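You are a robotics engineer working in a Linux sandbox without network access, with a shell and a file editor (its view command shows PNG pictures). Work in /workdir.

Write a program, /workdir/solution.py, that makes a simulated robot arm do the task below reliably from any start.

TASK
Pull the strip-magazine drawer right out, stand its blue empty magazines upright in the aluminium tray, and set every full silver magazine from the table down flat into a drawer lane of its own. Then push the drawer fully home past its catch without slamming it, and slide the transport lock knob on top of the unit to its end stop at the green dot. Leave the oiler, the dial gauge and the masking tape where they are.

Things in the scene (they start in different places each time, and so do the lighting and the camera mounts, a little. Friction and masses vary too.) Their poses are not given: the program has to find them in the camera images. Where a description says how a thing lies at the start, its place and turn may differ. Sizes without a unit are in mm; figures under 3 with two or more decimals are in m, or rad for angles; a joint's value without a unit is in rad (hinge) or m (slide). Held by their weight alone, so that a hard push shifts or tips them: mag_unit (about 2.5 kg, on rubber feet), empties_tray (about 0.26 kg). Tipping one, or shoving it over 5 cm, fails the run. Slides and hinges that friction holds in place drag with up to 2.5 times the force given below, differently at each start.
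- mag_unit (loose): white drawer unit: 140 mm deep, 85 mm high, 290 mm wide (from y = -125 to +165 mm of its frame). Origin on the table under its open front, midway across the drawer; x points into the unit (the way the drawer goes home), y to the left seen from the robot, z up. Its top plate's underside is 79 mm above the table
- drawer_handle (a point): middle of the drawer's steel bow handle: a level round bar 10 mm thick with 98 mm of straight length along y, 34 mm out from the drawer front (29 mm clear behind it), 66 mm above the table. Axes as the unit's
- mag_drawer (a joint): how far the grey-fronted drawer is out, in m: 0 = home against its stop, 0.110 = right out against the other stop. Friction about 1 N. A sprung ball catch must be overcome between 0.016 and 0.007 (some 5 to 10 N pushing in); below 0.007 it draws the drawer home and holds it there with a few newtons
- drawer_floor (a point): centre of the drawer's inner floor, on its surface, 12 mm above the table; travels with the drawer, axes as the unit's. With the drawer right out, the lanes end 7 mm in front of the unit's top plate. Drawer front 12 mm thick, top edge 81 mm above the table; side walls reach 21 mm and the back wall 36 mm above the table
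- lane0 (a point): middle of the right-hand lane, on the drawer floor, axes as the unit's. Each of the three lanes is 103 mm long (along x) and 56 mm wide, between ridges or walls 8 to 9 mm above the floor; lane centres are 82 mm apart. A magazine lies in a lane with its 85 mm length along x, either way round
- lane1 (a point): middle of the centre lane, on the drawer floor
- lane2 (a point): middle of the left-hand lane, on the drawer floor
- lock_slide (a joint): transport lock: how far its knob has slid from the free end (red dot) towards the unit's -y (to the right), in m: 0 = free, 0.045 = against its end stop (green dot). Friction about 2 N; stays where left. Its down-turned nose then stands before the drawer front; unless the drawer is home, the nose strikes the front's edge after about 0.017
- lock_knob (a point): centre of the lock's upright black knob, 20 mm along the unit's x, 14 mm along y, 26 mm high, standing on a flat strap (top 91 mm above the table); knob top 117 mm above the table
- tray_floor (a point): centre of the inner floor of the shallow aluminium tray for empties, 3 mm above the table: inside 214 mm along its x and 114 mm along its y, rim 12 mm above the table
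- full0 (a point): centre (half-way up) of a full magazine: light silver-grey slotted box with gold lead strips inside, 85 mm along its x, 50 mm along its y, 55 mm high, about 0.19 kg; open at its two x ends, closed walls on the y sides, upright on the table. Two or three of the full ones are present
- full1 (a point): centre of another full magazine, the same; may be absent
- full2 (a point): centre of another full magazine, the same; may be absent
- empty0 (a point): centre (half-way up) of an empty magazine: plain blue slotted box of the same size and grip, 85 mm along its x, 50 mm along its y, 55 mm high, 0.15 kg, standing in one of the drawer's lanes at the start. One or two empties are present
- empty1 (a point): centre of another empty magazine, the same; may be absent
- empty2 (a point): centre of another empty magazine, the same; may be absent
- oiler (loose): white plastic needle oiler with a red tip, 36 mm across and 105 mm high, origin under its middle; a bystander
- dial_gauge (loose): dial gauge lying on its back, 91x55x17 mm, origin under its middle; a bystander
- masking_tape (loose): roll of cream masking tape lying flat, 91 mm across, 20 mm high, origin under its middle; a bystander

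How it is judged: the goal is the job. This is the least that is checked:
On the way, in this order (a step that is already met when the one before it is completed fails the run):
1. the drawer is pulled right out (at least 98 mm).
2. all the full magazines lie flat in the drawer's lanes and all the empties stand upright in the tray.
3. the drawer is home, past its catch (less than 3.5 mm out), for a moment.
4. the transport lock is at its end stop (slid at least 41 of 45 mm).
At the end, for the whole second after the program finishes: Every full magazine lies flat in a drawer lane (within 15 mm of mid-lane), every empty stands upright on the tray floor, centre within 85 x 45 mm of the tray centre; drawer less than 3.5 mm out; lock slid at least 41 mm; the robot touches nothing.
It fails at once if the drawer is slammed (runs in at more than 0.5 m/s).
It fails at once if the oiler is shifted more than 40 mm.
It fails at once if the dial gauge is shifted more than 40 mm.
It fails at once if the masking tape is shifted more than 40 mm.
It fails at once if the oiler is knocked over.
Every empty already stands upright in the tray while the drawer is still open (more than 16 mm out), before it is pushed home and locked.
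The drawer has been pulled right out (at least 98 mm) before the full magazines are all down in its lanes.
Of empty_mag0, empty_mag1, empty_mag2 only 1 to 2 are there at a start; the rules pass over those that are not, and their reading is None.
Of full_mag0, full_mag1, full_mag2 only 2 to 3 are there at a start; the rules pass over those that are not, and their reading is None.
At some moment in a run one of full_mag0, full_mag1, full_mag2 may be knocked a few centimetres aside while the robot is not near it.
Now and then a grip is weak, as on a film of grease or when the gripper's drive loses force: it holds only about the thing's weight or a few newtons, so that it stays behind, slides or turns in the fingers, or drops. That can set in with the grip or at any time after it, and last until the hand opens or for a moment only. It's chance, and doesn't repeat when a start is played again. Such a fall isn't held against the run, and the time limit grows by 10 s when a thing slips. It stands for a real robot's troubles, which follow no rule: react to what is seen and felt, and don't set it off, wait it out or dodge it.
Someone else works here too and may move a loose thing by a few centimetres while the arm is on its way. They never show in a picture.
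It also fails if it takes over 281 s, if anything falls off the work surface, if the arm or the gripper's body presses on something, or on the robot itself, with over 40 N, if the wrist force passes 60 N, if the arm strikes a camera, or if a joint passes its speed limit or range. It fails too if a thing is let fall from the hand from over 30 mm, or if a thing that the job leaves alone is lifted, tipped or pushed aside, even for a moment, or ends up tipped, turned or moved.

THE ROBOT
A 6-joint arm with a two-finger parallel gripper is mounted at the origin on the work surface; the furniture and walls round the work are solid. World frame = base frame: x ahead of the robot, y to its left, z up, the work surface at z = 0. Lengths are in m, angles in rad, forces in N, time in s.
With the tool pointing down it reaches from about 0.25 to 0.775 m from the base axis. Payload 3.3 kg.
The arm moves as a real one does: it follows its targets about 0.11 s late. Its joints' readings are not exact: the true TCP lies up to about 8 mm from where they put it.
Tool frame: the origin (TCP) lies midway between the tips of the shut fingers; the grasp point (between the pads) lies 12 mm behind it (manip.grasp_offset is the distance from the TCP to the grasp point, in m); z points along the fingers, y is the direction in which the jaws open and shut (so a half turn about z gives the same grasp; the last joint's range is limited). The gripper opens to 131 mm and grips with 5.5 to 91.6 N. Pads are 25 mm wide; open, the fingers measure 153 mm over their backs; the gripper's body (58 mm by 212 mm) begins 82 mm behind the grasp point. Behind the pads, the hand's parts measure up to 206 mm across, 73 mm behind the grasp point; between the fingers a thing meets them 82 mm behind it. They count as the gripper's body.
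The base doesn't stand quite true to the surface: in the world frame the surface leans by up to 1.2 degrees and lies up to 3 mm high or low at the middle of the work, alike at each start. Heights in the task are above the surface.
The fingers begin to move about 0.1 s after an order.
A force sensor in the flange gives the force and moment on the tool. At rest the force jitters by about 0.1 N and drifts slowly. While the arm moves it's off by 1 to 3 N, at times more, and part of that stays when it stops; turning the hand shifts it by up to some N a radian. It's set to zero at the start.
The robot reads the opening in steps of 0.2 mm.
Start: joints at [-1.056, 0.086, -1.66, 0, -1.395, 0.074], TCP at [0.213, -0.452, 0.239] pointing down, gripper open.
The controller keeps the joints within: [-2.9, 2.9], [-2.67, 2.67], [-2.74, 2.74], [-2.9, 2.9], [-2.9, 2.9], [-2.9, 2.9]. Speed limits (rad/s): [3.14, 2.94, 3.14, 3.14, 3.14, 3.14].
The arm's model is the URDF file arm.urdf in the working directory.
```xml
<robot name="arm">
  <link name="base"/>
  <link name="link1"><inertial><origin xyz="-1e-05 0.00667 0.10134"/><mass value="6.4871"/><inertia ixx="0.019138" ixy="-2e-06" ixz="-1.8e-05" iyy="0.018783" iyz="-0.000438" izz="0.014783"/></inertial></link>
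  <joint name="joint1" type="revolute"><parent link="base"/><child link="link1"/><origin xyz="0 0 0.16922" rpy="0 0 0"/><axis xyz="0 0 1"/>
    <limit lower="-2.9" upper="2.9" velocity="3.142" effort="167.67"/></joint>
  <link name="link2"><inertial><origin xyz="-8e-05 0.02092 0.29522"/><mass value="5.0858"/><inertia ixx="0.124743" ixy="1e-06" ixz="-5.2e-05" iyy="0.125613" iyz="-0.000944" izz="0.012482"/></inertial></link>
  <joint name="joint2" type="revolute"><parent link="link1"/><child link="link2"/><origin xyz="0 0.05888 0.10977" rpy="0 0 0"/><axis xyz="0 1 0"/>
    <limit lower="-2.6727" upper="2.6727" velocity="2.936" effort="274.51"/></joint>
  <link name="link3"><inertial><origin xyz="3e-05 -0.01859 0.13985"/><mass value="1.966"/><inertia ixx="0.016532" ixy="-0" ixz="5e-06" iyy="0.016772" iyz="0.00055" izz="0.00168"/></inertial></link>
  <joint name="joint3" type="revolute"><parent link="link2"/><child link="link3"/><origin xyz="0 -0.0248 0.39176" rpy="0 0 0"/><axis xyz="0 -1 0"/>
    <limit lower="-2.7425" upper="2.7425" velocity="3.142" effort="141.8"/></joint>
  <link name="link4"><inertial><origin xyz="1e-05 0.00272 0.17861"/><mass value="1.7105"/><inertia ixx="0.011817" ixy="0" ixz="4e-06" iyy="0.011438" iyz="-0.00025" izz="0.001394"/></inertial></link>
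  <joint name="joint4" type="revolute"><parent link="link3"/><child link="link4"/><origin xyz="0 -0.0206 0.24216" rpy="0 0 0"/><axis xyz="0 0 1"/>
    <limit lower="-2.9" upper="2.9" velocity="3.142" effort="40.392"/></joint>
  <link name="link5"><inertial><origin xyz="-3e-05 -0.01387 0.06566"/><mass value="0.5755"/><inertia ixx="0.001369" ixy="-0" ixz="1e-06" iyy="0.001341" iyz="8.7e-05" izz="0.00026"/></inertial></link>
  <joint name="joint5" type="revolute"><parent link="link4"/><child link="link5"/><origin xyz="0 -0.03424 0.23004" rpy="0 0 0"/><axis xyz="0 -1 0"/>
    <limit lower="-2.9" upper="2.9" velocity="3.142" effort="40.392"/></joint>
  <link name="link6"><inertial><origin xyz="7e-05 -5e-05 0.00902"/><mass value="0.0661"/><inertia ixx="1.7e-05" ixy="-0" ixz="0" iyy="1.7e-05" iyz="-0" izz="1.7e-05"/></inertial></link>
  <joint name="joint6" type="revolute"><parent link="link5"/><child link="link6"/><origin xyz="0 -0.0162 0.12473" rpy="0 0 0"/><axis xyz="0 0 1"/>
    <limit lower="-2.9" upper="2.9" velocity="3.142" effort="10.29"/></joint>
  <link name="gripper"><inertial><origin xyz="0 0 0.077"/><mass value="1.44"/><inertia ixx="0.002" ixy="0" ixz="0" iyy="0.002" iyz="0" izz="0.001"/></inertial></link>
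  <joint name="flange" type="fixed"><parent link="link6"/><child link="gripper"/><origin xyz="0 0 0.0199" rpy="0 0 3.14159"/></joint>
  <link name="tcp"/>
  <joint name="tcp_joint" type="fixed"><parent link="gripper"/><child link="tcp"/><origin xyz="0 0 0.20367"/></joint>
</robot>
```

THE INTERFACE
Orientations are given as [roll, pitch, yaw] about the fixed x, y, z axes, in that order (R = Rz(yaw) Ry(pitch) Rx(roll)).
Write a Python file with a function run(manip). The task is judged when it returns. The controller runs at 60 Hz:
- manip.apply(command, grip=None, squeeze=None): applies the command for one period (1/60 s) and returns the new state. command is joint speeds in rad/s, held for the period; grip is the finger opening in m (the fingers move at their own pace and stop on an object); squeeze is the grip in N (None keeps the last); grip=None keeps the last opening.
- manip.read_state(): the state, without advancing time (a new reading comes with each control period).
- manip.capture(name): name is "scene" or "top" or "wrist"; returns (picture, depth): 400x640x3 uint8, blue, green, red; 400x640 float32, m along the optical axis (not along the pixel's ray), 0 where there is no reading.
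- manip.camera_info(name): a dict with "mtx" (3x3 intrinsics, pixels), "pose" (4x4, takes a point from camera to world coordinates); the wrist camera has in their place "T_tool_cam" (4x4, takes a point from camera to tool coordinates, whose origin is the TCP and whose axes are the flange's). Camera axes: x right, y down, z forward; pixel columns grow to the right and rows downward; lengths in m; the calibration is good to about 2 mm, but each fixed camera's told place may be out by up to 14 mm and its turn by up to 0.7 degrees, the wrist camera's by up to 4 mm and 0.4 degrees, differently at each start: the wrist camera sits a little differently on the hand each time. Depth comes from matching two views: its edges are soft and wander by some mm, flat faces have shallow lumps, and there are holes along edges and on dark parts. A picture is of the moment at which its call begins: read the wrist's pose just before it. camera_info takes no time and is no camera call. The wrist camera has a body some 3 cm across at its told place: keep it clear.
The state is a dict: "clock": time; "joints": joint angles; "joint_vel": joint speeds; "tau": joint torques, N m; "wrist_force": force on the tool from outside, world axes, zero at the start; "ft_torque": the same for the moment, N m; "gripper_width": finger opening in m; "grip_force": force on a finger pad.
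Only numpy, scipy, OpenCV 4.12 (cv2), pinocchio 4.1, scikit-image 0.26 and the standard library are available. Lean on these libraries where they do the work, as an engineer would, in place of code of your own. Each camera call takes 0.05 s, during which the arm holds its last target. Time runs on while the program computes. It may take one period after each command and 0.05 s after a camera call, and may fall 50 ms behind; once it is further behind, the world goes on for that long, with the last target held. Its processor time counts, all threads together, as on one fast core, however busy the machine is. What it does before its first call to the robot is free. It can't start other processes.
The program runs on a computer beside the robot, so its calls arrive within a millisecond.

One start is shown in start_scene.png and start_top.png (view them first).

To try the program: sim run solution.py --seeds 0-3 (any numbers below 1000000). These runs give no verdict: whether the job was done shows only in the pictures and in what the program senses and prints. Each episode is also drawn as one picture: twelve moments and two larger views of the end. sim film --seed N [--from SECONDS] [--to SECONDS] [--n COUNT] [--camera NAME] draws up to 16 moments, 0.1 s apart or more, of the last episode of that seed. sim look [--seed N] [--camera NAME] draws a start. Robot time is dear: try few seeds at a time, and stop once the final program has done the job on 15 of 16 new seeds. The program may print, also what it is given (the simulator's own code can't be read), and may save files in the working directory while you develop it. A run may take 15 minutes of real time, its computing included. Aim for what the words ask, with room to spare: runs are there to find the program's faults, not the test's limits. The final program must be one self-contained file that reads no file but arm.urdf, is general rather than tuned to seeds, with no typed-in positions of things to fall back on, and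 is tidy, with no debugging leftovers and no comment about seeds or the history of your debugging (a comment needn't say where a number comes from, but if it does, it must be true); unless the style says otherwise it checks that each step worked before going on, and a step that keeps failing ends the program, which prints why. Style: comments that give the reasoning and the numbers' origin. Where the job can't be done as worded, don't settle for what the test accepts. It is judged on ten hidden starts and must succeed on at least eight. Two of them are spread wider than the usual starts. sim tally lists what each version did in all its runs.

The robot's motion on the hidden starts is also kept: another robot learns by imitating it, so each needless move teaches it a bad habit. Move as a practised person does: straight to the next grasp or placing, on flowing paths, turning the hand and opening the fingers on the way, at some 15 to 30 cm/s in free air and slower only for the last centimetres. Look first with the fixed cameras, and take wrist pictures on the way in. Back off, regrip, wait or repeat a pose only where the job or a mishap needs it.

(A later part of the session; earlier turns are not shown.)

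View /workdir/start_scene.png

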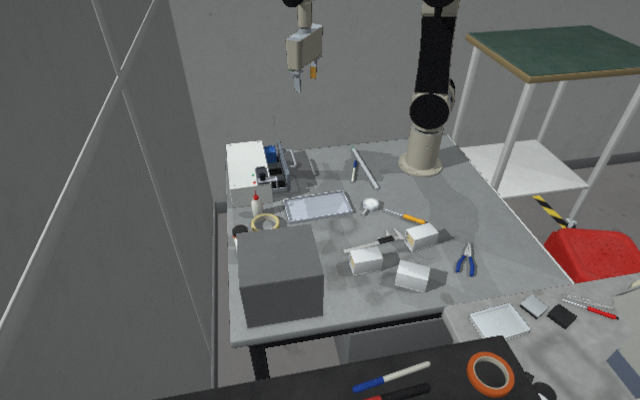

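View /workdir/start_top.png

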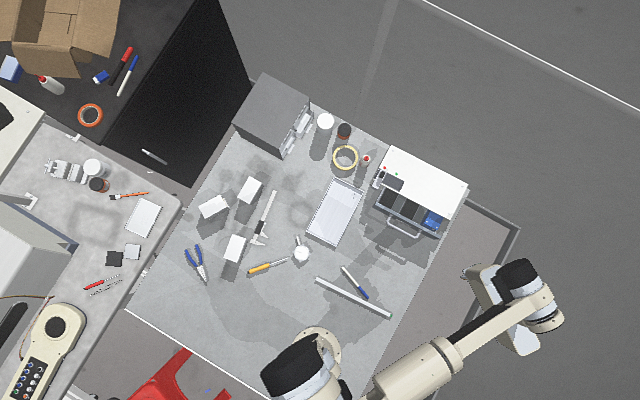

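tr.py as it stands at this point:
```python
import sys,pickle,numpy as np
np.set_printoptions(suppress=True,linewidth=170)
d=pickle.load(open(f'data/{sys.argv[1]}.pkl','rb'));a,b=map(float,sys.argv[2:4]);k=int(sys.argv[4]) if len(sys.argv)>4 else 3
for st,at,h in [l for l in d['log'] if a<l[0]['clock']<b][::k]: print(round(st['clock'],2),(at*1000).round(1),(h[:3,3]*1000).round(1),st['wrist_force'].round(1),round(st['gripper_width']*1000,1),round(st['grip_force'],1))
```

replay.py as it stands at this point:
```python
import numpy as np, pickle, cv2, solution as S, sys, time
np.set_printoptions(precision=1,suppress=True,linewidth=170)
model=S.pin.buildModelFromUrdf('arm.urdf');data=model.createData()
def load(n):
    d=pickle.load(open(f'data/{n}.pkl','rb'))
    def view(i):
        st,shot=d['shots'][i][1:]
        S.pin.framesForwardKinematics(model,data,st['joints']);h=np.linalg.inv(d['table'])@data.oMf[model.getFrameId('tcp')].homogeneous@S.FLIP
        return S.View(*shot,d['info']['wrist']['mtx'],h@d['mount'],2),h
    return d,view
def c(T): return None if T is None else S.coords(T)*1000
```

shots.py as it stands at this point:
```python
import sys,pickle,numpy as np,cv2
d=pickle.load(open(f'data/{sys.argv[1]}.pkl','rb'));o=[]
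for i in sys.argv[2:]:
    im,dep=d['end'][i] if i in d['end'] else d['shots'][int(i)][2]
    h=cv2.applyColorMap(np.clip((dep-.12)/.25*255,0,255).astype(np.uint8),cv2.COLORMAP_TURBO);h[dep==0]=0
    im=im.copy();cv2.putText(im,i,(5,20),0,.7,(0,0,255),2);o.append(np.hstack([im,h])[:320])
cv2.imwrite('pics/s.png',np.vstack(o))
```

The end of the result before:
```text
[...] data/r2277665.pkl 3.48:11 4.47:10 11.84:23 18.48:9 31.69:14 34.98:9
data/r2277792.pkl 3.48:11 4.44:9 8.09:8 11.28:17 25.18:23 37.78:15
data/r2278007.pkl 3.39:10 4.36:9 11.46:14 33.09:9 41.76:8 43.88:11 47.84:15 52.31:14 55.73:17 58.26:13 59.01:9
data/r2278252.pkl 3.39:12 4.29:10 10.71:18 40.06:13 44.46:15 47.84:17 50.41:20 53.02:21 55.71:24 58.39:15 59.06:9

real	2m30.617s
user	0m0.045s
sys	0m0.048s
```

```bash
cd /workdir; awk '$1+0>39.5' data/r2278007.txt | cut -c1-200; python3 tr.py r2278007 41.1 41.9 3; echo;python3 tr.py r2278007 45.9 48.1 4; echo; python3 tr.py r2278007 51.9 53 3;  awk '$1+0>36' data/r2278252.txt | head -40| cut -c1-200;python3 tr.py r2278252 44 45.1 3;
```

```text
 40.26- 40.36 look (23, [373.1, -247.0, 141.6, -596.1, 0.4], [1.6, 0.0, 5.1, 0.0, -0.9, -0.0])
 40.36- 40.36 see_unit (True, [461.8, -278.3, 6.9, -529.9, 0.0], 105.7)
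 40.61- 40.71 look (24, [372.0, -317.8, 138.6, -539.9, -1.1], [1.7, 0.0, 5.1, 0.0, -0.3, -0.0])
 40.71- 40.71 see_unit (True, [460.2, -277.0, 7.6, -543.8, 0.0], 105.7)
 41.17- 41.76 feel (True, [370.9, -318.6, 48.7, -543.1])
 41.76- 41.77 feel (True, [370.8, -318.7, 48.4, -543.0])
 41.77- 41.83 look (25, [370.8, -318.7, 48.4, -543.0, -2.0], [1.7, 0.0, 5.2, 0.0, -0.3, -0.0])
 41.76- 41.83 set_down !!!! the magazine stops short of the floor
 42.46- 42.56 look (26, [369.1, -319.3, 128.7, -545.7, -0.3], [1.6, 0.0, 5.2, 0.0, 0.2, 0.0])
 42.56- 42.56 see_unit (True, [460.0, -277.0, 7.6, -545.9, 0.0], 105.7)
 42.77- 42.88 look (27, [371.6, -318.2, 153.6, -546.3, -5.5], [1.6, 0.0, 5.1, 0.0, -0.6, -0.0])
 42.88- 42.88 see_unit (True, [460.9, -277.9, 7.6, -533.8, 0.0], 105.7)
 43.31- 43.88 feel (True, [374.0, -317.5, 48.8, -532.2])
 43.88- 43.89 feel (True, [374.0, -317.6, 48.6, -532.4])
 43.89- 43.94 look (28, [374.0, -317.6, 48.6, -532.4, -1.6], [1.9, 0.0, 5.2, 0.0, -6.7, -0.0])
 43.88- 43.94 set_down !!!! the magazine stops short of the floor
 41.83- 43.94 put_in_lane !!!! the magazine stops short of the floor
 44.58- 44.67 look (29, [371.9, -318.7, 129.0, -532.0, 2.3], [1.7, 0.0, 5.2, 0.0, -2.3, -0.0])
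 44.67- 44.67 see_unit (True, [460.1, -277.2, 7.5, -542.7, 0.0], 105.7)
 44.96- 45.06 look (30, [370.4, -322.3, 165.2, -540.7, -4.7], [1.6, 0.0, 5.2, 0.0, -1.9, -0.0])
 45.06- 45.06 see_unit (True, [460.8, -277.8, 7.7, -532.7, 0.0], 105.7)
 45.38- 46.12 feel (False, [370.5, -322.3, 46.9, -533.4])
 46.12- 46.99 feel (False, [398.4, -339.6, 46.0, -533.4])
 46.99- 47.81 feel (True, [399.9, -340.1, 41.2, -532.5])
 47.81- 48.02 grip 63.0
 46.99- 48.02 set_down [2.4, -0.2, -1.1]
 43.94- 48.02 put_in_lane =======
 48.74- 48.84 look (32, [398.2, -334.8, 126.6, -441.9, -3.6], '')
 48.84- 48.84 see_unit (True, [461.2, -279.4, 7.6, -526.4, 0.0], 81.9)
 49.56- 49.66 look (33, [363.4, -244.4, 142.9, 666.8, 1.0], '')
 49.66- 49.66 see_unit (True, [460.3, -277.9, 6.0, -521.3, 0.0], 79.2)
 49.99- 50.09 look (34, [354.8, -217.5, 134.3, 1043.9, 0.5], '')
 50.09- 50.09 see_unit (True, [459.4, -277.9, 5.9, -538.9, 0.0], 79.2)
 50.91- 51.19 grip 9.4
 51.19- 52.66 feel (False, [418.2, -253.1, 61.1, 1032.9])
 52.66- 52.91 grip 27.7
 48.02- 52.91 close_drawer =======
 53.84- 53.94 look (35, [498.6, -207.0, 152.9, 1026.9, -0.6], '')
 53.94- 53.94 see_unit (True, [461.4, -281.9, 6.4, -530.2, 0.0], 2.5)
 53.94- 53.94 aim_at_knob [0.02406226 0.1450582 ]
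 54.16- 54.26 look (36, [554.1, -173.1, 149.7, 1036.7, -0.8], '')
 54.26- 54.26 see_unit (False, [461.4, -281.9, 6.4, -530.2, 0.0], 2.5)
 54.26- 54.26 aim_at_knob [0.02578572 0.14493977]
 54.88- 55.16 grip 19.8
 55.16- 55.73 feel (True, [549.5, -183.2, 105.3, 1044.9])
 55.73- 55.98 grip 37.8
 56.61- 56.66 look (37, [551.2, -183.2, 159.4, 1045.0, -4.4], '')
 56.66- 56.66 see_unit (True, [460.2, -284.4, 6.7, -521.4, 0.0], 2.5)
 56.66- 56.66 aim_at_knob [0.02615673 0.13182744]
 52.91- 56.66 lock !!!! the lock is not at its end stop
 56.66- 56.76 look (38, [550.5, -183.0, 160.5, 1044.9, -3.8], '')
 56.76- 56.76 see_unit (True, [460.0, -284.0, 6.7, -523.6, 0.0], 2.5)
 56.76- 56.76 aim_at_knob [0.02562875 0.13154412]
 56.92- 57.02 look (39, [549.8, -183.5, 158.3, 1046.3, -1.3], '')
 57.02- 57.02 see_unit (True, [459.8, -283.9, 6.7, -523.9, 0.0], 2.5)
 57.02- 57.02 aim_at_knob [0.02599599 0.13129284]
 57.64- 57.92 grip 19.8
 57.92- 58.99 feel (True, [534.7, -206.6, 105.6, 1049.5])
 58.99- 59.24 grip 37.8
 59.88- 59.92 look (40, [535.9, -207.7, 159.6, 1048.1, -0.4], '')
 59.92- 59.92 see_unit (True, [459.3, -283.8, 6.6, -523.9, 0.0], 2.5)
 59.92- 59.92 aim_at_knob [0.02594793 0.1041991 ]
 56.66- 59.92 lock =======
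41.11 [ 369.9 -318.3  104.  -543.8    0.3    0. ] [ 370.4 -319.2  121.2] [-3.9 -0.4 -0.2] 49.9 20.0
41.16 [ 369.9 -318.3   94.5 -543.8    0.3    0. ] [ 371.1 -319.7  116.9] [-3.3 -0.9  0. ] 49.9 20.0
41.21 [ 369.9 -318.3   84.7 -543.8    0.3    0. ] [ 371.4 -319.9  109.9] [-3.8 -0.5 -0.6] 49.9 20.0
41.26 [ 369.9 -318.3   75.6 -543.8    0.3    0. ] [ 371.4 -319.7  100.9] [-3.3 -0.5 -1.1] 49.9 20.0
41.31 [ 369.9 -318.3   67.7 -543.8    0.3    0. ] [ 371.1 -319.3   91. ] [-3.  -0.1 -2.3] 49.9 20.0
41.36 [ 369.9 -318.3   61.4 -543.8    0.3    0. ] [ 370.7 -318.8   81.2] [-4.2 -0.4 -3. ] 49.9 20.0
41.41 [ 369.9 -318.3   56.9 -543.8    0.3    0. ] [ 370.3 -318.4   72.3] [-3.5 -0.  -3.4] 49.9 20.0
41.46 [ 369.9 -318.3   53.8 -543.8    0.3    0. ] [ 369.9 -318.    65. ] [-3.4 -0.6 -4.1] 49.9 20.0
41.51 [ 369.9 -318.3   51.6 -543.8    0.3    0. ] [ 369.8 -317.8   59.4] [-4.2 -0.1 -3.4] 49.9 20.0
41.56 [ 369.9 -318.3   49.8 -543.8    0.3    0. ] [ 369.8 -317.8   55.5] [-3.9 -0.2 -2.3] 49.9 20.0
41.61 [ 369.9 -318.3   48.3 -543.8    0.3    0. ] [ 370.1 -318.    53. ] [-3.4 -0.4 -2.3] 49.9 20.0
41.66 [ 369.9 -318.3   47.2 -543.8    0.3    0. ] [ 370.4 -318.3   51.3] [-3.7  0.  -2.2] 49.9 20.0
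41.71 [ 369.9 -318.3   46.4 -543.8    0.3    0. ] [ 370.7 -318.5   50. ] [-3.7 -0.5 -2.3] 49.9 20.0
41.76 [ 369.9 -318.3   46.1 -543.8    0.3    0. ] [ 370.8 -318.6   48.9] [-4.7  0.8  6.1] 49.9 20.0
41.86 [ 370.8 -318.7   49.  -543.    -2.    -0.4] [ 370.9 -318.8   48.2] [-4.5 -0.4 -2.1] 49.9 20.0

45.91 [ 369.8 -322.2   46.5 -532.7    1.9    0. ] [ 370.4 -322.3   49.7] [-3.4 -0.7 -2. ] 49.9 20.0
45.98 [ 369.8 -322.2   46.1 -532.7    1.9    0. ] [ 370.7 -322.4   48.4] [-3.8 -0.3 -2.4] 49.9 20.0
46.04 [ 369.8 -322.2   46.  -532.7    1.9    0. ] [ 370.6 -322.4   47.5] [-3.6 -0.5 -2.3] 49.9 20.0
46.11 [ 369.8 -322.2   46.  -532.7    1.9    0. ] [ 370.5 -322.3   47. ] [-3.9 -0.4 -1.9] 49.9 20.0
46.17 [ 369.8 -322.2   46.  -532.7    1.9    0. ] [ 370.5 -322.3   46.8] [-3.8 -0.4 -1.9] 49.9 20.0
46.24 [ 370.5 -322.6   46.  -532.7    1.9    0. ] [ 370.4 -322.4   46.8] [-3.9 -0.6 -1.6] 49.9 20.0
46.31 [ 372.3 -323.7   46.  -532.7    1.9    0. ] [ 370.3 -322.4   46.5] [-3.7 -0.5 -1.8] 49.9 20.0
46.38 [ 375.4 -325.5   46.  -532.7    1.9    0. ] [ 369.9 -322.2   45.5] [-4.6  0.2 -2.1] 49.9 20.0
46.44 [ 379.6 -328.    46.  -532.7    1.9    0. ] [ 371.2 -323.1   44.6] [-4.7  0.8 -2.9] 49.9 20.0
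46.51 [ 384.1 -330.6   46.  -532.7    1.9    0. ] [ 375.2 -326.1   44.8] [-9.7  4.4 -4.7] 49.9 20.0
46.58 [ 388.7 -333.3   46.  -532.7    1.9    0. ] [ 379.2 -329.    45.1] [-6.1  2.1 -1.6] 49.9 20.0
46.64 [ 392.8 -335.8   46.  -532.7    1.9    0. ] [ 384.  -332.5   45.4] [-5.9  1.2 -2.3] 49.9 20.0
46.71 [ 395.9 -337.6   46.  -532.7    1.9    0. ] [ 388.8 -335.6   45.6] [-6.1  1.  -1.9] 49.9 20.0
46.77 [ 397.7 -338.7   46.  -532.7    1.9    0. ] [ 393.  -337.9   45.7] [-5.8  0.6 -2.1] 49.9 20.0
46.84 [ 398.4 -339.1   46.  -532.7    1.9    0. ] [ 396.1 -339.3   45.8] [-5.3  0.6 -2.3] 49.9 20.0
46.91 [ 398.5 -339.1   46.  -532.7    1.9    0. ] [ 397.8 -339.9   45.8] [-5.6  0.7 -2.1] 49.9 20.0
46.98 [ 398.5 -339.1   46.  -532.7    1.9    0. ] [ 398.3 -339.8   46. ] [-5.6  0.9 -2.1] 49.9 20.0
47.04 [ 398.5 -339.1   46.  -532.7    1.9    0. ] [ 398.5 -339.5   46. ] [-5.6  0.6 -2.2] 49.9 20.0
47.11 [ 398.5 -339.1   45.9 -532.7    1.9    0. ] [ 398.6 -339.4   46. ] [-6.2  0.4 -2.2] 49.9 20.0
47.17 [ 398.5 -339.1   45.6 -532.7    1.9    0. ] [ 398.6 -339.3   46. ] [-5.2  0.4 -1.9] 49.9 20.0
47.24 [ 398.5 -339.1   45.  -532.7    1.9    0. ] [ 398.6 -339.3   46. ] [-5.4  0.7 -2.3] 49.9 20.0
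47.31 [ 398.5 -339.1   44.3 -532.7    1.9    0. ] [ 398.6 -339.3   46. ] [-5.1  0.8 -2.2] 49.9 20.0
47.38 [ 398.5 -339.1   43.5 -532.7    1.9    0. ] [ 398.6 -339.3   46. ] [-5.2  0.7 -1.7] 49.9 20.0
47.44 [ 398.5 -339.1   42.7 -532.7    1.9    0. ] [ 398.5 -339.2   45.7] [-3.9 -0.1 -2. ] 49.9 20.0
47.51 [ 398.5 -339.1   41.9 -532.7    1.9    0. ] [ 398.5 -339.2   45. ] [-4.8 -0.1 -1.5] 49.9 20.0
47.58 [ 398.5 -339.1   41.1 -532.7    1.9    0. ] [ 398.7 -339.3   44.2] [-6.3  1.1 -1.8] 49.9 20.0
47.64 [ 398.5 -339.1   40.3 -532.7    1.9    0. ] [ 399.1 -339.6   43.3] [-5.6  0.8 -1.9] 49.9 20.0
47.71 [ 398.5 -339.1   39.5 -532.7    1.9    0. ] [ 399.6 -339.9   42.6] [-6.2  0.9 -1.6] 49.9 20.0
47.77 [ 398.5 -339.1   38.7 -532.7    1.9    0. ] [ 399.9 -340.1   41.8] [-5.9  0.5 -1.5] 49.9 20.0
47.84 [ 399.9 -340.1   41.7 -532.5   -0.9   -0.5] [ 400.  -340.2   41.1] [-5.   2.3 13.5] 49.9 20.0
47.91 [ 399.9 -340.1   41.7 -532.5   -0.9   -0.5] [ 400.1 -340.3   41.1] [-4.4  1.8 12.9] 49.9 20.0
47.98 [ 399.9 -340.1   41.7 -532.5   -0.9   -0.5] [ 400.1 -340.3   41. ] [-4.4  0.3 -0.9] 57.8 0.0
48.09 [ 399.9 -340.1   41.7 -532.5   -0.9   -0.5] [ 400.  -340.3   41. ] [-3.5 -0.3 -0.1] 65.2 0.0

51.91 [ 402.2 -244.4   61.  1031.9    0.     0. ] [ 394.9 -239.    60.7] [-11.2 -10.4   5.7] 9.4 20.0
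51.96 [ 404.3 -245.8   61.1 1031.9    0.     0. ] [ 398.8 -241.4   60.7] [-11.  -10.7   5.1] 9.4 20.0
52.01 [ 406.1 -246.9   61.2 1031.9    0.     0. ] [ 402.  -243.3   60.8] [ -9.8 -10.7   5.8] 9.4 20.0
52.06 [ 407.8 -248.    61.2 1031.9    0.     0. ] [ 404.5 -244.8   60.8] [-10.3  -9.4   5. ] 9.4 20.0
52.11 [ 409.5 -249.    61.3 1031.9    0.     0. ] [ 406.4 -246.    60.8] [-10.6  -9.1   4.4] 9.4 20.0
52.16 [ 411.2 -250.1   61.4 1031.9    0.     0. ] [ 408.  -246.9   60.9] [-9.8 -8.3  2.9] 9.4 20.0
52.21 [ 413.  -251.1   61.4 1031.9    0.     0. ] [ 409.4 -247.8   60.9] [-12.6  -3.1   3.9] 9.4 20.0
52.26 [ 414.6 -252.    61.5 1031.9    0.     0. ] [ 409.9 -248.1   60.9] [-15.2  -1.2   7.7] 9.4 20.0
52.31 [ 416.1 -252.9   61.6 1031.9    0.     0. ] [ 410.5 -248.5   60.8] [-17.8   0.3  11.3] 9.4 20.0
52.36 [ 417.3 -253.5   61.7 1031.9    0.     0. ] [ 412.  -249.4   60.9] [-17.4  -1.3   8.1] 9.4 20.0
52.41 [ 418.1 -254.    61.8 1031.9    0.     0. ] [ 413.9 -250.5   60.9] [-12.4  -5.5   3.7] 9.4 20.0
52.46 [ 418.6 -254.2   61.9 1031.9    0.     0. ] [ 415.6 -251.5   61. ] [-14.   -4.7   3. ] 9.4 20.0
52.51 [ 418.8 -254.3   61.9 1031.9    0.     0. ] [ 416.8 -252.3   61.1] [-10.3  -7.2  -0.1] 9.4 20.0
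52.56 [ 418.8 -254.3   61.9 1031.9    0.     0. ] [ 417.6 -252.7   61.1] [-11.3  -4.9   0.6] 9.4 20.0
52.61 [ 418.8 -254.3   61.9 1031.9    0.     0. ] [ 418.  -253.    61.1] [-11.   -4.1   0.1] 9.4 20.0
52.66 [ 418.8 -254.3   61.9 1031.9    0.     0. ] [ 418.2 -253.1   61.1] [-10.2  -4.5  -1.6] 9.4 20.0
52.71 [ 418.8 -254.3   61.9 1031.9    0.     0. ] [ 418.2 -253.1   61.1] [-9.6 -5.2 -2.1] 9.4 20.0
52.76 [ 418.8 -254.3   61.9 1031.9    0.     0. ] [ 418.2 -253.1   61.1] [-10.1  -4.9  -3.1] 9.4 20.0
52.81 [ 418.8 -254.3   61.9 1031.9    0.     0. ] [ 418.5 -253.3   61.3] [-7.3 -8.4 -0.9] 14.4 0.0
52.86 [ 418.8 -254.3   61.9 1031.9    0.     0. ] [ 419.  -253.8   61.8] [-7.  -8.7 -0. ] 23.4 0.0
52.91 [ 418.8 -254.3   61.9 1031.9    0.     0. ] [ 419.5 -254.2   62.2] [-7.2 -8.9  0.2] 27.7 0.0
52.96 [ 418.8 -254.3   62.  1031.9    0.     0. ] [ 419.7 -254.5   62.4] [-7.3 -8.8  0.5] 29.2 0.0
 36.76- 36.86 look (23, [391.9, -230.1, 142.6, -570.6, -1.2], [1.7, 0.0, 5.1, 0.0, 3.3, 0.0])
 36.86- 36.86 see_unit (True, [476.6, -263.1, 2.1, -550.6, 0.0], 105.8)
 37.14- 37.24 look (24, [385.7, -303.4, 137.8, -554.8, -6.2], [2.3, 0.0, 5.0, 0.0, 2.1, 0.0])
 37.24- 37.24 see_unit (True, [476.2, -260.8, 2.2, -559.9, 0.0], 105.8)
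 37.69- 38.44 feel (False, [385.3, -300.6, 41.5, -561.0])
 38.44- 39.33 feel (False, [413.9, -318.5, 40.6, -559.9])
 39.33- 40.02 feel (True, [414.8, -319.0, 37.2, -559.8])
 40.02- 40.24 grip 63.2
 39.33- 40.24 set_down [2.0, -0.0, 0.3]
 40.98- 41.08 look (26, [413.3, -313.8, 126.4, -469.7, -6.4], '')
 41.08- 41.08 see_unit (True, [477.5, -262.3, 2.2, -544.0, 0.0], 81.0)
 41.77- 41.88 look (27, [382.0, -226.5, 143.2, 615.5, -1.2], '')
 41.88- 41.88 see_unit (True, [476.5, -260.4, 2.5, -538.6, 0.0], 79.5)
 42.24- 42.34 look (28, [372.2, -197.5, 134.5, 1026.9, -1.7], '')
 42.34- 42.34 see_unit (True, [474.9, -260.9, 2.4, -548.8, 0.0], 79.8)
 43.06- 43.34 grip 9.4
 43.34- 44.81 feel (False, [433.7, -235.7, 57.4, 1022.3])
 44.81- 45.06 grip 27.7
 40.24- 45.06 close_drawer =======
 45.98- 46.08 look (29, [512.2, -192.4, 149.8, 1017.0, -1.7], '')
 46.08- 46.08 see_unit (True, [478.8, -263.1, 1.9, -546.0, 0.0], 2.7)
 46.08- 46.08 aim_at_knob [0.0245254  0.14089395]
 46.31- 46.41 look (30, [572.2, -159.2, 146.2, 1022.5, -2.1], '')
 46.41- 46.41 see_unit (False, [478.8, -263.1, 1.9, -546.0, 0.0], 2.7)
 46.41- 46.41 aim_at_knob [0.02523821 0.14132838]
 47.02- 47.31 grip 19.8
 47.31- 47.83 feel (True, [567.9, -165.7, 100.8, 1028.5])
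 47.83- 48.08 grip 37.8
 48.73- 48.77 look (31, [569.5, -165.7, 158.8, 1028.5, -4.0], '')
 48.77- 48.77 see_unit (True, [477.1, -264.9, 1.8, -543.3, 0.0], 2.7)
 48.77- 48.77 aim_at_knob [0.0261828  0.13163267]
 45.06- 48.77 lock !!!! the lock is not at its end stop
 48.77- 48.88 look (32, [568.9, -165.5, 160.2, 1028.5, -3.5], '')
 48.88- 48.88 see_unit (True, [477.3, -265.0, 1.8, -542.0, 0.0], 2.7)
 48.88- 48.88 aim_at_knob [0.02582198 0.13162244]
 49.06- 49.16 look (33, [569.2, -166.1, 158.0, 1028.4, -1.9], '')
 49.16- 49.16 see_unit (True, [477.4, -265.0, 1.8, -543.2, 0.0], 2.7)
 49.16- 49.16 aim_at_knob [0.02580324 0.13192629]
 49.77- 50.06 grip 19.8
 50.06- 50.39 feel (True, [567.5, -166.2, 100.5, 1031.1])
44.01 [ 415.3 -224.4   57.3 1022.     0.     0. ] [ 406.6 -218.9   57.1] [-3.9  1.7  4.1] 9.4 20.0
44.06 [ 418.2 -226.1   57.4 1022.     0.     0. ] [ 411.  -221.7   57.1] [-3.6  3.1  3.8] 9.4 20.0
44.11 [ 420.5 -227.5   57.4 1022.     0.     0. ] [ 414.8 -224.    57.2] [-2.8  3.4  3.2] 9.4 20.0
44.16 [ 422.3 -228.6   57.5 1022.     0.     0. ] [ 417.9 -225.9   57.2] [-2.9  3.2  2.1] 9.4 20.0
44.21 [ 424.  -229.7   57.5 1022.     0.     0. ] [ 420.2 -227.4   57.2] [-3.2  3.4  1.1] 9.4 20.0
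44.26 [ 425.8 -230.7   57.5 1022.     0.     0. ] [ 422.  -228.5   57.3] [-3.   4.5  0.1] 9.4 20.0
44.31 [ 427.5 -231.7   57.5 1022.     0.     0. ] [ 423.5 -229.4   57.3] [-3.8  4.3 -0.9] 9.4 20.0
44.36 [ 429.2 -232.8   57.5 1022.     0.     0. ] [ 424.9 -230.3   57.3] [-6.1  6.7 -0. ] 9.4 20.0
44.41 [ 430.9 -233.7   57.5 1022.     0.     0. ] [ 425.7 -230.8   57.3] [-10.   11.9   4.8] 9.4 20.0
44.46 [ 432.4 -234.6   57.6 1022.     0.     0. ] [ 426.2 -231.1   57.2] [-12.   12.4   8.6] 9.4 20.0
44.51 [ 433.5 -235.2   57.7 1022.     0.     0. ] [ 427.6 -232.    57.2] [-11.3   9.3   4.8] 9.4 20.0
44.56 [ 434.3 -235.7   57.7 1022.     0.     0. ] [ 429.4 -233.1   57.3] [-7.   5.3 -0.2] 9.4 20.0
44.61 [ 434.8 -236.    57.7 1022.     0.     0. ] [ 431.1 -234.1   57.4] [-5.4  4.2 -1.4] 9.4 20.0
44.66 [ 435.  -236.1   57.7 1022.     0.     0. ] [ 432.4 -234.9   57.4] [-6.   5.1 -1.9] 9.4 20.0
44.71 [ 435.  -236.1   57.7 1022.     0.     0. ] [ 433.1 -235.4   57.4] [-7.1  5.7  0.2] 9.4 20.0
44.76 [ 435.  -236.1   57.7 1022.     0.     0. ] [ 433.5 -235.6   57.4] [-6.7  5.5  0.3] 9.4 20.0
44.81 [ 435.  -236.1   57.7 1022.     0.     0. ] [ 433.6 -235.7   57.4] [-6.2  5.  -1.4] 9.4 20.0
44.86 [ 435.  -236.1   57.7 1022.     0.     0. ] [ 433.7 -235.7   57.4] [-5.7  4.5 -2.1] 9.4 20.0
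44.91 [ 435.  -236.1   57.7 1022.     0.     0. ] [ 433.7 -235.7   57.4] [-6.1  4.3 -2.7] 9.4 20.0
44.96 [ 435.  -236.1   57.7 1022.     0.     0. ] [ 433.9 -235.8   57.6] [-2.1  2.4 -0.8] 14.4 0.0
45.01 [ 435.  -236.1   57.7 1022.     0.     0. ] [ 434.5 -236.1   58. ] [-2.3  1.9 -0.2] 23.4 0.0
45.06 [ 435.  -236.1   57.7 1022.     0.     0. ] [ 435.  -236.3   58.3] [-1.5  2.3 -0.2] 27.7 0.0
```

```bash
cd /workdir; cat > replay.py <<'E'
import numpy as np, pickle, cv2, solution as S, sys, time, glob
np.set_printoptions(precision=1,suppress=True,linewidth=190)
model=S.pin.buildModelFromUrdf('arm.urdf');data=model.createData()
def load(n):
    d=pickle.load(open(f'data/{n}.pkl','rb'));d['shots']=sum((pickle.load(open(f,'rb')) for f in sorted(glob.glob(f'data/{n}.s*'))),[])
    def view(i):
        st,shot=d['shots'][i][1:]
        S.pin.framesForwardKinematics(model,data,st['joints']);h=np.linalg.inv(d['table'])@data.oMf[model.getFrameId('tcp')].homogeneous@S.FLIP
        return S.View(*shot,d['info']['wrist']['mtx'],h@d['mount'],2),h
    return d,view
def c(T): return None if T is None else S.coords(T)*1000
E
cat > shots.py <<'E'
from replay import *
d,_=load(sys.argv[1]);o=[]
for i in sys.argv[2:]:
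    im,dep=d['shots'][int(i)][2]
    h=cv2.applyColorMap(np.clip((dep-.12)/.25*255,0,255).astype(np.uint8),cv2.COLORMAP_TURBO);h[dep==0]=0
    im=im.copy();cv2.putText(im,i,(5,20),0,.7,(0,0,255),2);o.append(np.hstack([im,h])[:320])
cv2.imwrite('pics/s.png',np.vstack(o))
E
cat > t4.py <<'E'
from replay import *
d,view=load('r2278007');u0=S.pose(.4613,-.2795,0.007,-.528)
for i in (5,6,11,12,13,14,19,20,23,24,26,27,30,32):
    if d['shots'][i][0]!='wrist': continue
    v,h=view(i);u=S.refine_unit(v,u0,.11,True)
    if u is None: continue
    r=S.plate_edges(v,u0@S.pose(z=u[2,3]-.007),.015,True);dots=S.plate_dots(v,u0@S.pose(z=u[2,3]-.007))
    print(i,'hand',S.to_local(u0,h[:3,3])*1000,'fit',c(np.linalg.inv(u0)@u)[:4]);
    for k,j in (((-1,0),1),((0,-1),0),((0,1),0)):
        m=(r[:,2:4]==k).all(1)
        if m.any(): print('    ',k,r[m][[0,-1],j]*1000,r[m][::3,4]*1000)
    print('     dots',dots[[a for a in (0,1,16,17) if a<len(dots)]][:,[1,4]].ravel()*1000)
E
python3 t4.py; python3 shots.py r2278007 24 27 36 40; head -8 data/r2278007.txt; python3 tr.py r2278007 3.8 4.5 2
```

View /workdir/pics/s.png

```text
5 hand [-84.2   3.2 135.6] fit [-0.5  0.3  0.2 -7.2]
     (-1, 0) [-113.  112.] [-1.5 -1.4  2.   2.5  1.8  1.5  0.3 -1.2 -0.2 -0.5  1.4  0.8  3.   2.9 -0.7  0.8]
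     (0, -1) [12. 12.] [-1.8]
     (0, 1) [51. 93.] [-0.8 -0.7 -0.6 -0.6 -0.5]
     dots [148.    0.8 148.    0.5 103.    0.7 103.    0.3]
6 hand [-60.3   0.3 121.3] fit [ 0.9  0.2 -0.3  2.2]
     (-1, 0) [-113.  112.] [-1.4 -1.3 -0.6 -0.5 -1.2 -1.2 -0.7 -0.8 -1.  -1.1 -1.9 -0.4  0.2  0.4 -0.6 -0.9]
     (0, -1) [12. 78.] [-1.3 -1.1 -1.3 -0.8 -1.  -1.1 -1.1 -1.3]
     (0, 1) [51. 81.] [-1.  -1.1 -1.  -1. ]
     dots [148.    0.4 148.    0.3 103.    0.5 103.   -0.3]
11 hand [-66.4 157.2 135.8] fit [ 1.8 -0.5 -1.6 -3.3]
     (-1, 0) [-38. 112.] [-1.6 -1.6 -1.5 -1.6 -1.5 -2.3 -1.6 -2.4 -2.1 -1.7 -3.2]
     (0, 1) [51. 75.] [-0.8 -0.9 -0.7]
     dots [148.    2.2 148.   -0.7 103.    2.3 103.   -0.7]
12 hand [-52.4  86.2 133.1] fit [ 0.2 -0.9 -1.1 -2.8]
     (-1, 0) [-108.  112.] [-2.4 -2.5 -1.7  0.8  0.9 -5.5 -3.   1.2  1.3  1.3  1.   1.   1.   1.   1. ]
     (0, 1) [51. 90.] [-1.3 -1.3 -1.2  0.8 -1.2]
     dots [148.    1.4 148.   -0.5 103.    1.4 103.   -0.6]
13 hand [-57.4 -13.8 136. ] fit [ 0.   0.8 -0.1 -2.7]
     (-1, 0) [-113.  112.] [-1.  -1.1 -0.5  3.4 -0.4  2.5 -1.  -0.3  3.   0.7  1.4  3.5  1.2 -0.3 -0.3 -0.6]
     (0, -1) [12. 84.] [-1.3 -1.3 -1.4 -1.3 -1.3 -1.4 -1.4 -1.4 -1.3]
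     (0, 1) [51. 90.] [-1.  -0.9 -0.8 -0.8 -0.7]
     dots [148.    0.4 148.    0.4 103.    0.4 103.    0.1]
14 hand [-62.2 -83.8 120.1] fit [-0.6  0.7  0.6 -0.7]
     (-1, 0) [-113.  112.] [-0.2  0.6  0.1 -0.5  0.6  1.8  0.6  1.   0.8  0.9  1.1  0.6  1.   1.1  0.2  0. ]
     (0, -1) [12. 75.] [-0.5 -1.  -0.7 -1.  -1.  -0.7 -1.  -1. ]
     dots [103.   -0.4 103.    0.4]
19 hand [-80.   68.1 135.6] fit [-0.7 -0.3 -1.1 -6.5]
     (-1, 0) [-113.  112.] [-1.1 -1.3 -1.1  1.5  1.4  1.3  1.3  2.3 -0.1 -0.7  0.3  0.7  1.9  1.6  2.5 -1.1]
     (0, 1) [51. 60.] [-0.8 -0.7]
     dots [148.    1.4 148.    0.1 103.    1.2 103.   -0.2]
20 hand [-56.1   1.5 131.8] fit [ -1.5   1.   -0.3 -12.3]
     (-1, 0) [-113.  112.] [-2.3 -2.4 -2.4 -0.2  2.9  2.5  2.5  1.7  0.5  2.8  2.6  3.   3.   3.   2.5 -0.9]
     (0, -1) [12. 84.] [-1.5 -1.4 -1.4 -1.  -0.8 -0.8 -1. ]
     (0, 1) [51. 87.] [-1.1 -0.9 -1.  -0.9 -1. ]
     dots [148.    0.4 148.    0.2 103.    0.4 103.   -0.1]
23 hand [-92.6 -16.3 134.6] fit [-0.1  1.3 -0.1 -1.7]
     (-1, 0) [-113.  112.] [-0.1 -0.1  0.4  0.5  0.3  0.4  0.5  0.5  0.4  0.5  0.4  0.3  4.5  1.8  0.   2. ]
     (0, -1) [12. 42.] [-1.9 -1.9 -1.9 -1.9]
     (0, 1) [51. 63.] [-0.6 -0.4]
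     dots [148.    0.4 148.    0.6 103.   -0.3 103.    0.5]
24 hand [-57.9 -78.1 131.6] fit [ -2.    1.5   0.6 -14.6]
     (-1, 0) [-113.  112.] [0.3 0.8 3.8 0.4 3.5 3.5 0.5 1.6 2.3 0.1 3.8 3.5 0.3 2.6 0.2 0. ]
     (0, -1) [12. 81.] [-0.7 -0.8 -0.8 -1.2 -1.  -0.8 -0.9 -1.1]
     dots [103.   -0.5 103.    0.3]
26 hand [-59.6 -80.8 121.7] fit [ -2.5   1.5   0.6 -17.8]
     (-1, 0) [-113.  112.] [0.3 1.  4.  3.5 3.7 0.4 3.9 3.5 3.4 0.6 4.  4.  1.5 2.8 0.1 0.2]
     (0, -1) [12. 78.] [-0.6 -0.6 -1.1 -1.  -0.8 -1.1 -1.  -0.7]
     dots [103.   -0.5 103.    0.3]
27 hand [-58.  -78.6 146.6] fit [-0.9  1.1  0.6 -4.4]
     (-1, 0) [-113.  112.] [0.3 1.  3.5 1.  0.4 4.  2.4 3.1 0.5 2.5 4.  1.1 1.  0.5 0.1 0.3]
     (0, -1) [12. 87.] [-0.7 -0.8 -1.  -1.2 -1.4 -1.  -1.3 -1.  -1.2]
     dots [103.   -0.5 103.    0.3]
30 hand [-56.9 -82.7 158.2] fit [-1.1  1.2  0.7 -3.5]
     (-1, 0) [-113.  112.] [0.2 1.  0.8 4.  4.  3.5 2.1 0.3 4.1 0.5 4.  4.  0.5 3.  0.4 0.3]
     (0, -1) [12. 93.] [-1.  -0.9 -0.9 -1.3 -1.3 -1.2 -1.3 -1.1 -1.3 -1. ]
     dots [148.   -0.6 148.    0.7 103.   -0.6 103.    0.4]
32 hand [-26.6 -79.6 119.6] fit [-0.   0.   0.6  2. ]
     (-1, 0) [-113.  112.] [ 0.1 -0.5 -0.4 -0.3  0.   0.  -0.1 -0.2 -0.  -0.2 -0.1  0.1  0.  -0.2 -0.2 -0.1]
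     (0, -1) [ 12. 114.] [-0.2 -0.3 -0.2 -0.1 -0.   1.3 -0.5 -0.6 -0.3 -0.6 -0.2 -0.4]
     dots [103.   -0.6 103.   -0.3]
  1.46-  1.56 look (3, [347.0, -274.7, 202.9, -1925.6, 4.0], '')
  1.56-  1.56 see_unit (True, [462.7, -278.2, 8.3, -528.6, 0.0], 48.7)
  2.01-  2.11 look (4, [382.2, -230.9, 148.1, -2100.2, 1.7], '')
  2.11-  2.11 see_unit (True, [462.5, -277.8, 7.8, -530.3, 0.0], 46.8)
  2.83-  3.11 grip 9.4
  3.11-  4.33 feel (True, [328.7, -199.7, 62.0, -2102.1])
  4.33-  4.58 grip 27.7
  0.42-  4.58 open_drawer =======
3.81 [  333.7  -201.3    62.5 -2101.1     0.      0. ] [ 341.3 -208.    61.9] [ 9.5  0.5 -1. ] 9.4 20.0
3.84 [  332.5  -200.6    62.5 -2101.1     0.      0. ] [ 338.6 -206.4   61.9] [ 9.   0.6 -0.8] 9.4 20.0
3.88 [  331.7  -200.1    62.4 -2101.1     0.      0. ] [ 336.2 -205.    61.9] [ 9.   0.4 -1.1] 9.4 20.0
3.91 [  331.3  -199.8    62.4 -2101.1     0.      0. ] [ 334.3 -203.8   61.9] [ 8.9  0.3 -1.8] 9.4 20.0
3.94 [  331.   -199.5    62.4 -2101.1     0.      0. ] [ 332.8 -202.9   61.9] [ 8.1  0.  -1.9] 9.4 20.0
3.98 [  330.7  -199.3    62.3 -2101.1     0.      0. ] [ 331.7 -202.3   61.9] [ 8.4 -0.8 -1.4] 9.4 20.0
4.01 [  330.4  -199.2    62.3 -2101.1     0.      0. ] [ 331.  -201.8   61.8] [ 8.1 -1.2 -1.4] 9.4 20.0
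4.04 [  330.2  -199.     62.3 -2101.1     0.      0. ] [ 330.5 -201.5   61.8] [ 7.2 -3.3 -1.3] 9.4 20.0
4.08 [  329.9  -198.8    62.2 -2101.1     0.      0. ] [ 330.3 -201.3   61.8] [ 6.1 -5.4 -1.5] 9.4 20.0
4.11 [  329.6  -198.7    62.2 -2101.1     0.      0. ] [ 330.  -201.1   61.9] [ 6.2 -5.8 -1.8] 9.4 20.0
4.14 [  329.3  -198.6    62.2 -2101.1     0.      0. ] [ 329.8 -201.    61.9] [ 5.6 -7.  -2.2] 9.4 20.0
4.17 [  329.   -198.4    62.1 -2101.1     0.      0. ] [ 329.6 -200.8   61.9] [ 5.2 -7.5 -2.1] 9.4 20.0
4.21 [  328.6  -198.3    62.1 -2101.1     0.      0. ] [ 329.3 -200.6   61.9] [ 4.9 -8.4 -2.5] 9.4 20.0
4.24 [  328.2  -198.1    62.  -2101.1     0.      0. ] [ 329.  -200.4   61.9] [ 4.8 -8.5 -2.2] 9.4 20.0
4.28 [  327.9  -198.     62.  -2101.1     0.      0. ] [ 328.7 -200.2   61.9] [ 8.8 -8.2 -4. ] 9.4 20.0
4.31 [  327.5  -197.8    61.9 -2101.1     0.      0. ] [ 328.7 -199.9   61.9] [ 8.8 -8.4 -6.4] 9.4 20.0
4.34 [  329.1  -200.     62.  -2102.1    -1.4     1.4] [ 328.7 -199.7   62. ] [ 9.6 -7.6 -7.5] 9.4 20.0
4.38 [  329.1  -200.     62.  -2102.1    -1.4     1.4] [ 328.5 -199.5   62. ] [ 9.2 -6.  -7.8] 9.4 20.0
4.41 [  329.1  -200.     62.  -2102.1    -1.4     1.4] [ 328.5 -199.5   62.1] [ 9.  -5.9 -7.6] 9.4 20.0
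4.44 [  329.1  -200.     62.  -2102.1    -1.4     1.4] [ 328.5 -199.5   62. ] [ 4.3 -3.7  0.1] 10.2 0.1
4.47 [  329.1  -200.     62.  -2102.1    -1.4     1.4] [ 328.4 -199.4   62.1] [ 4.5 -3.6 -0.4] 14.4 0.0
```

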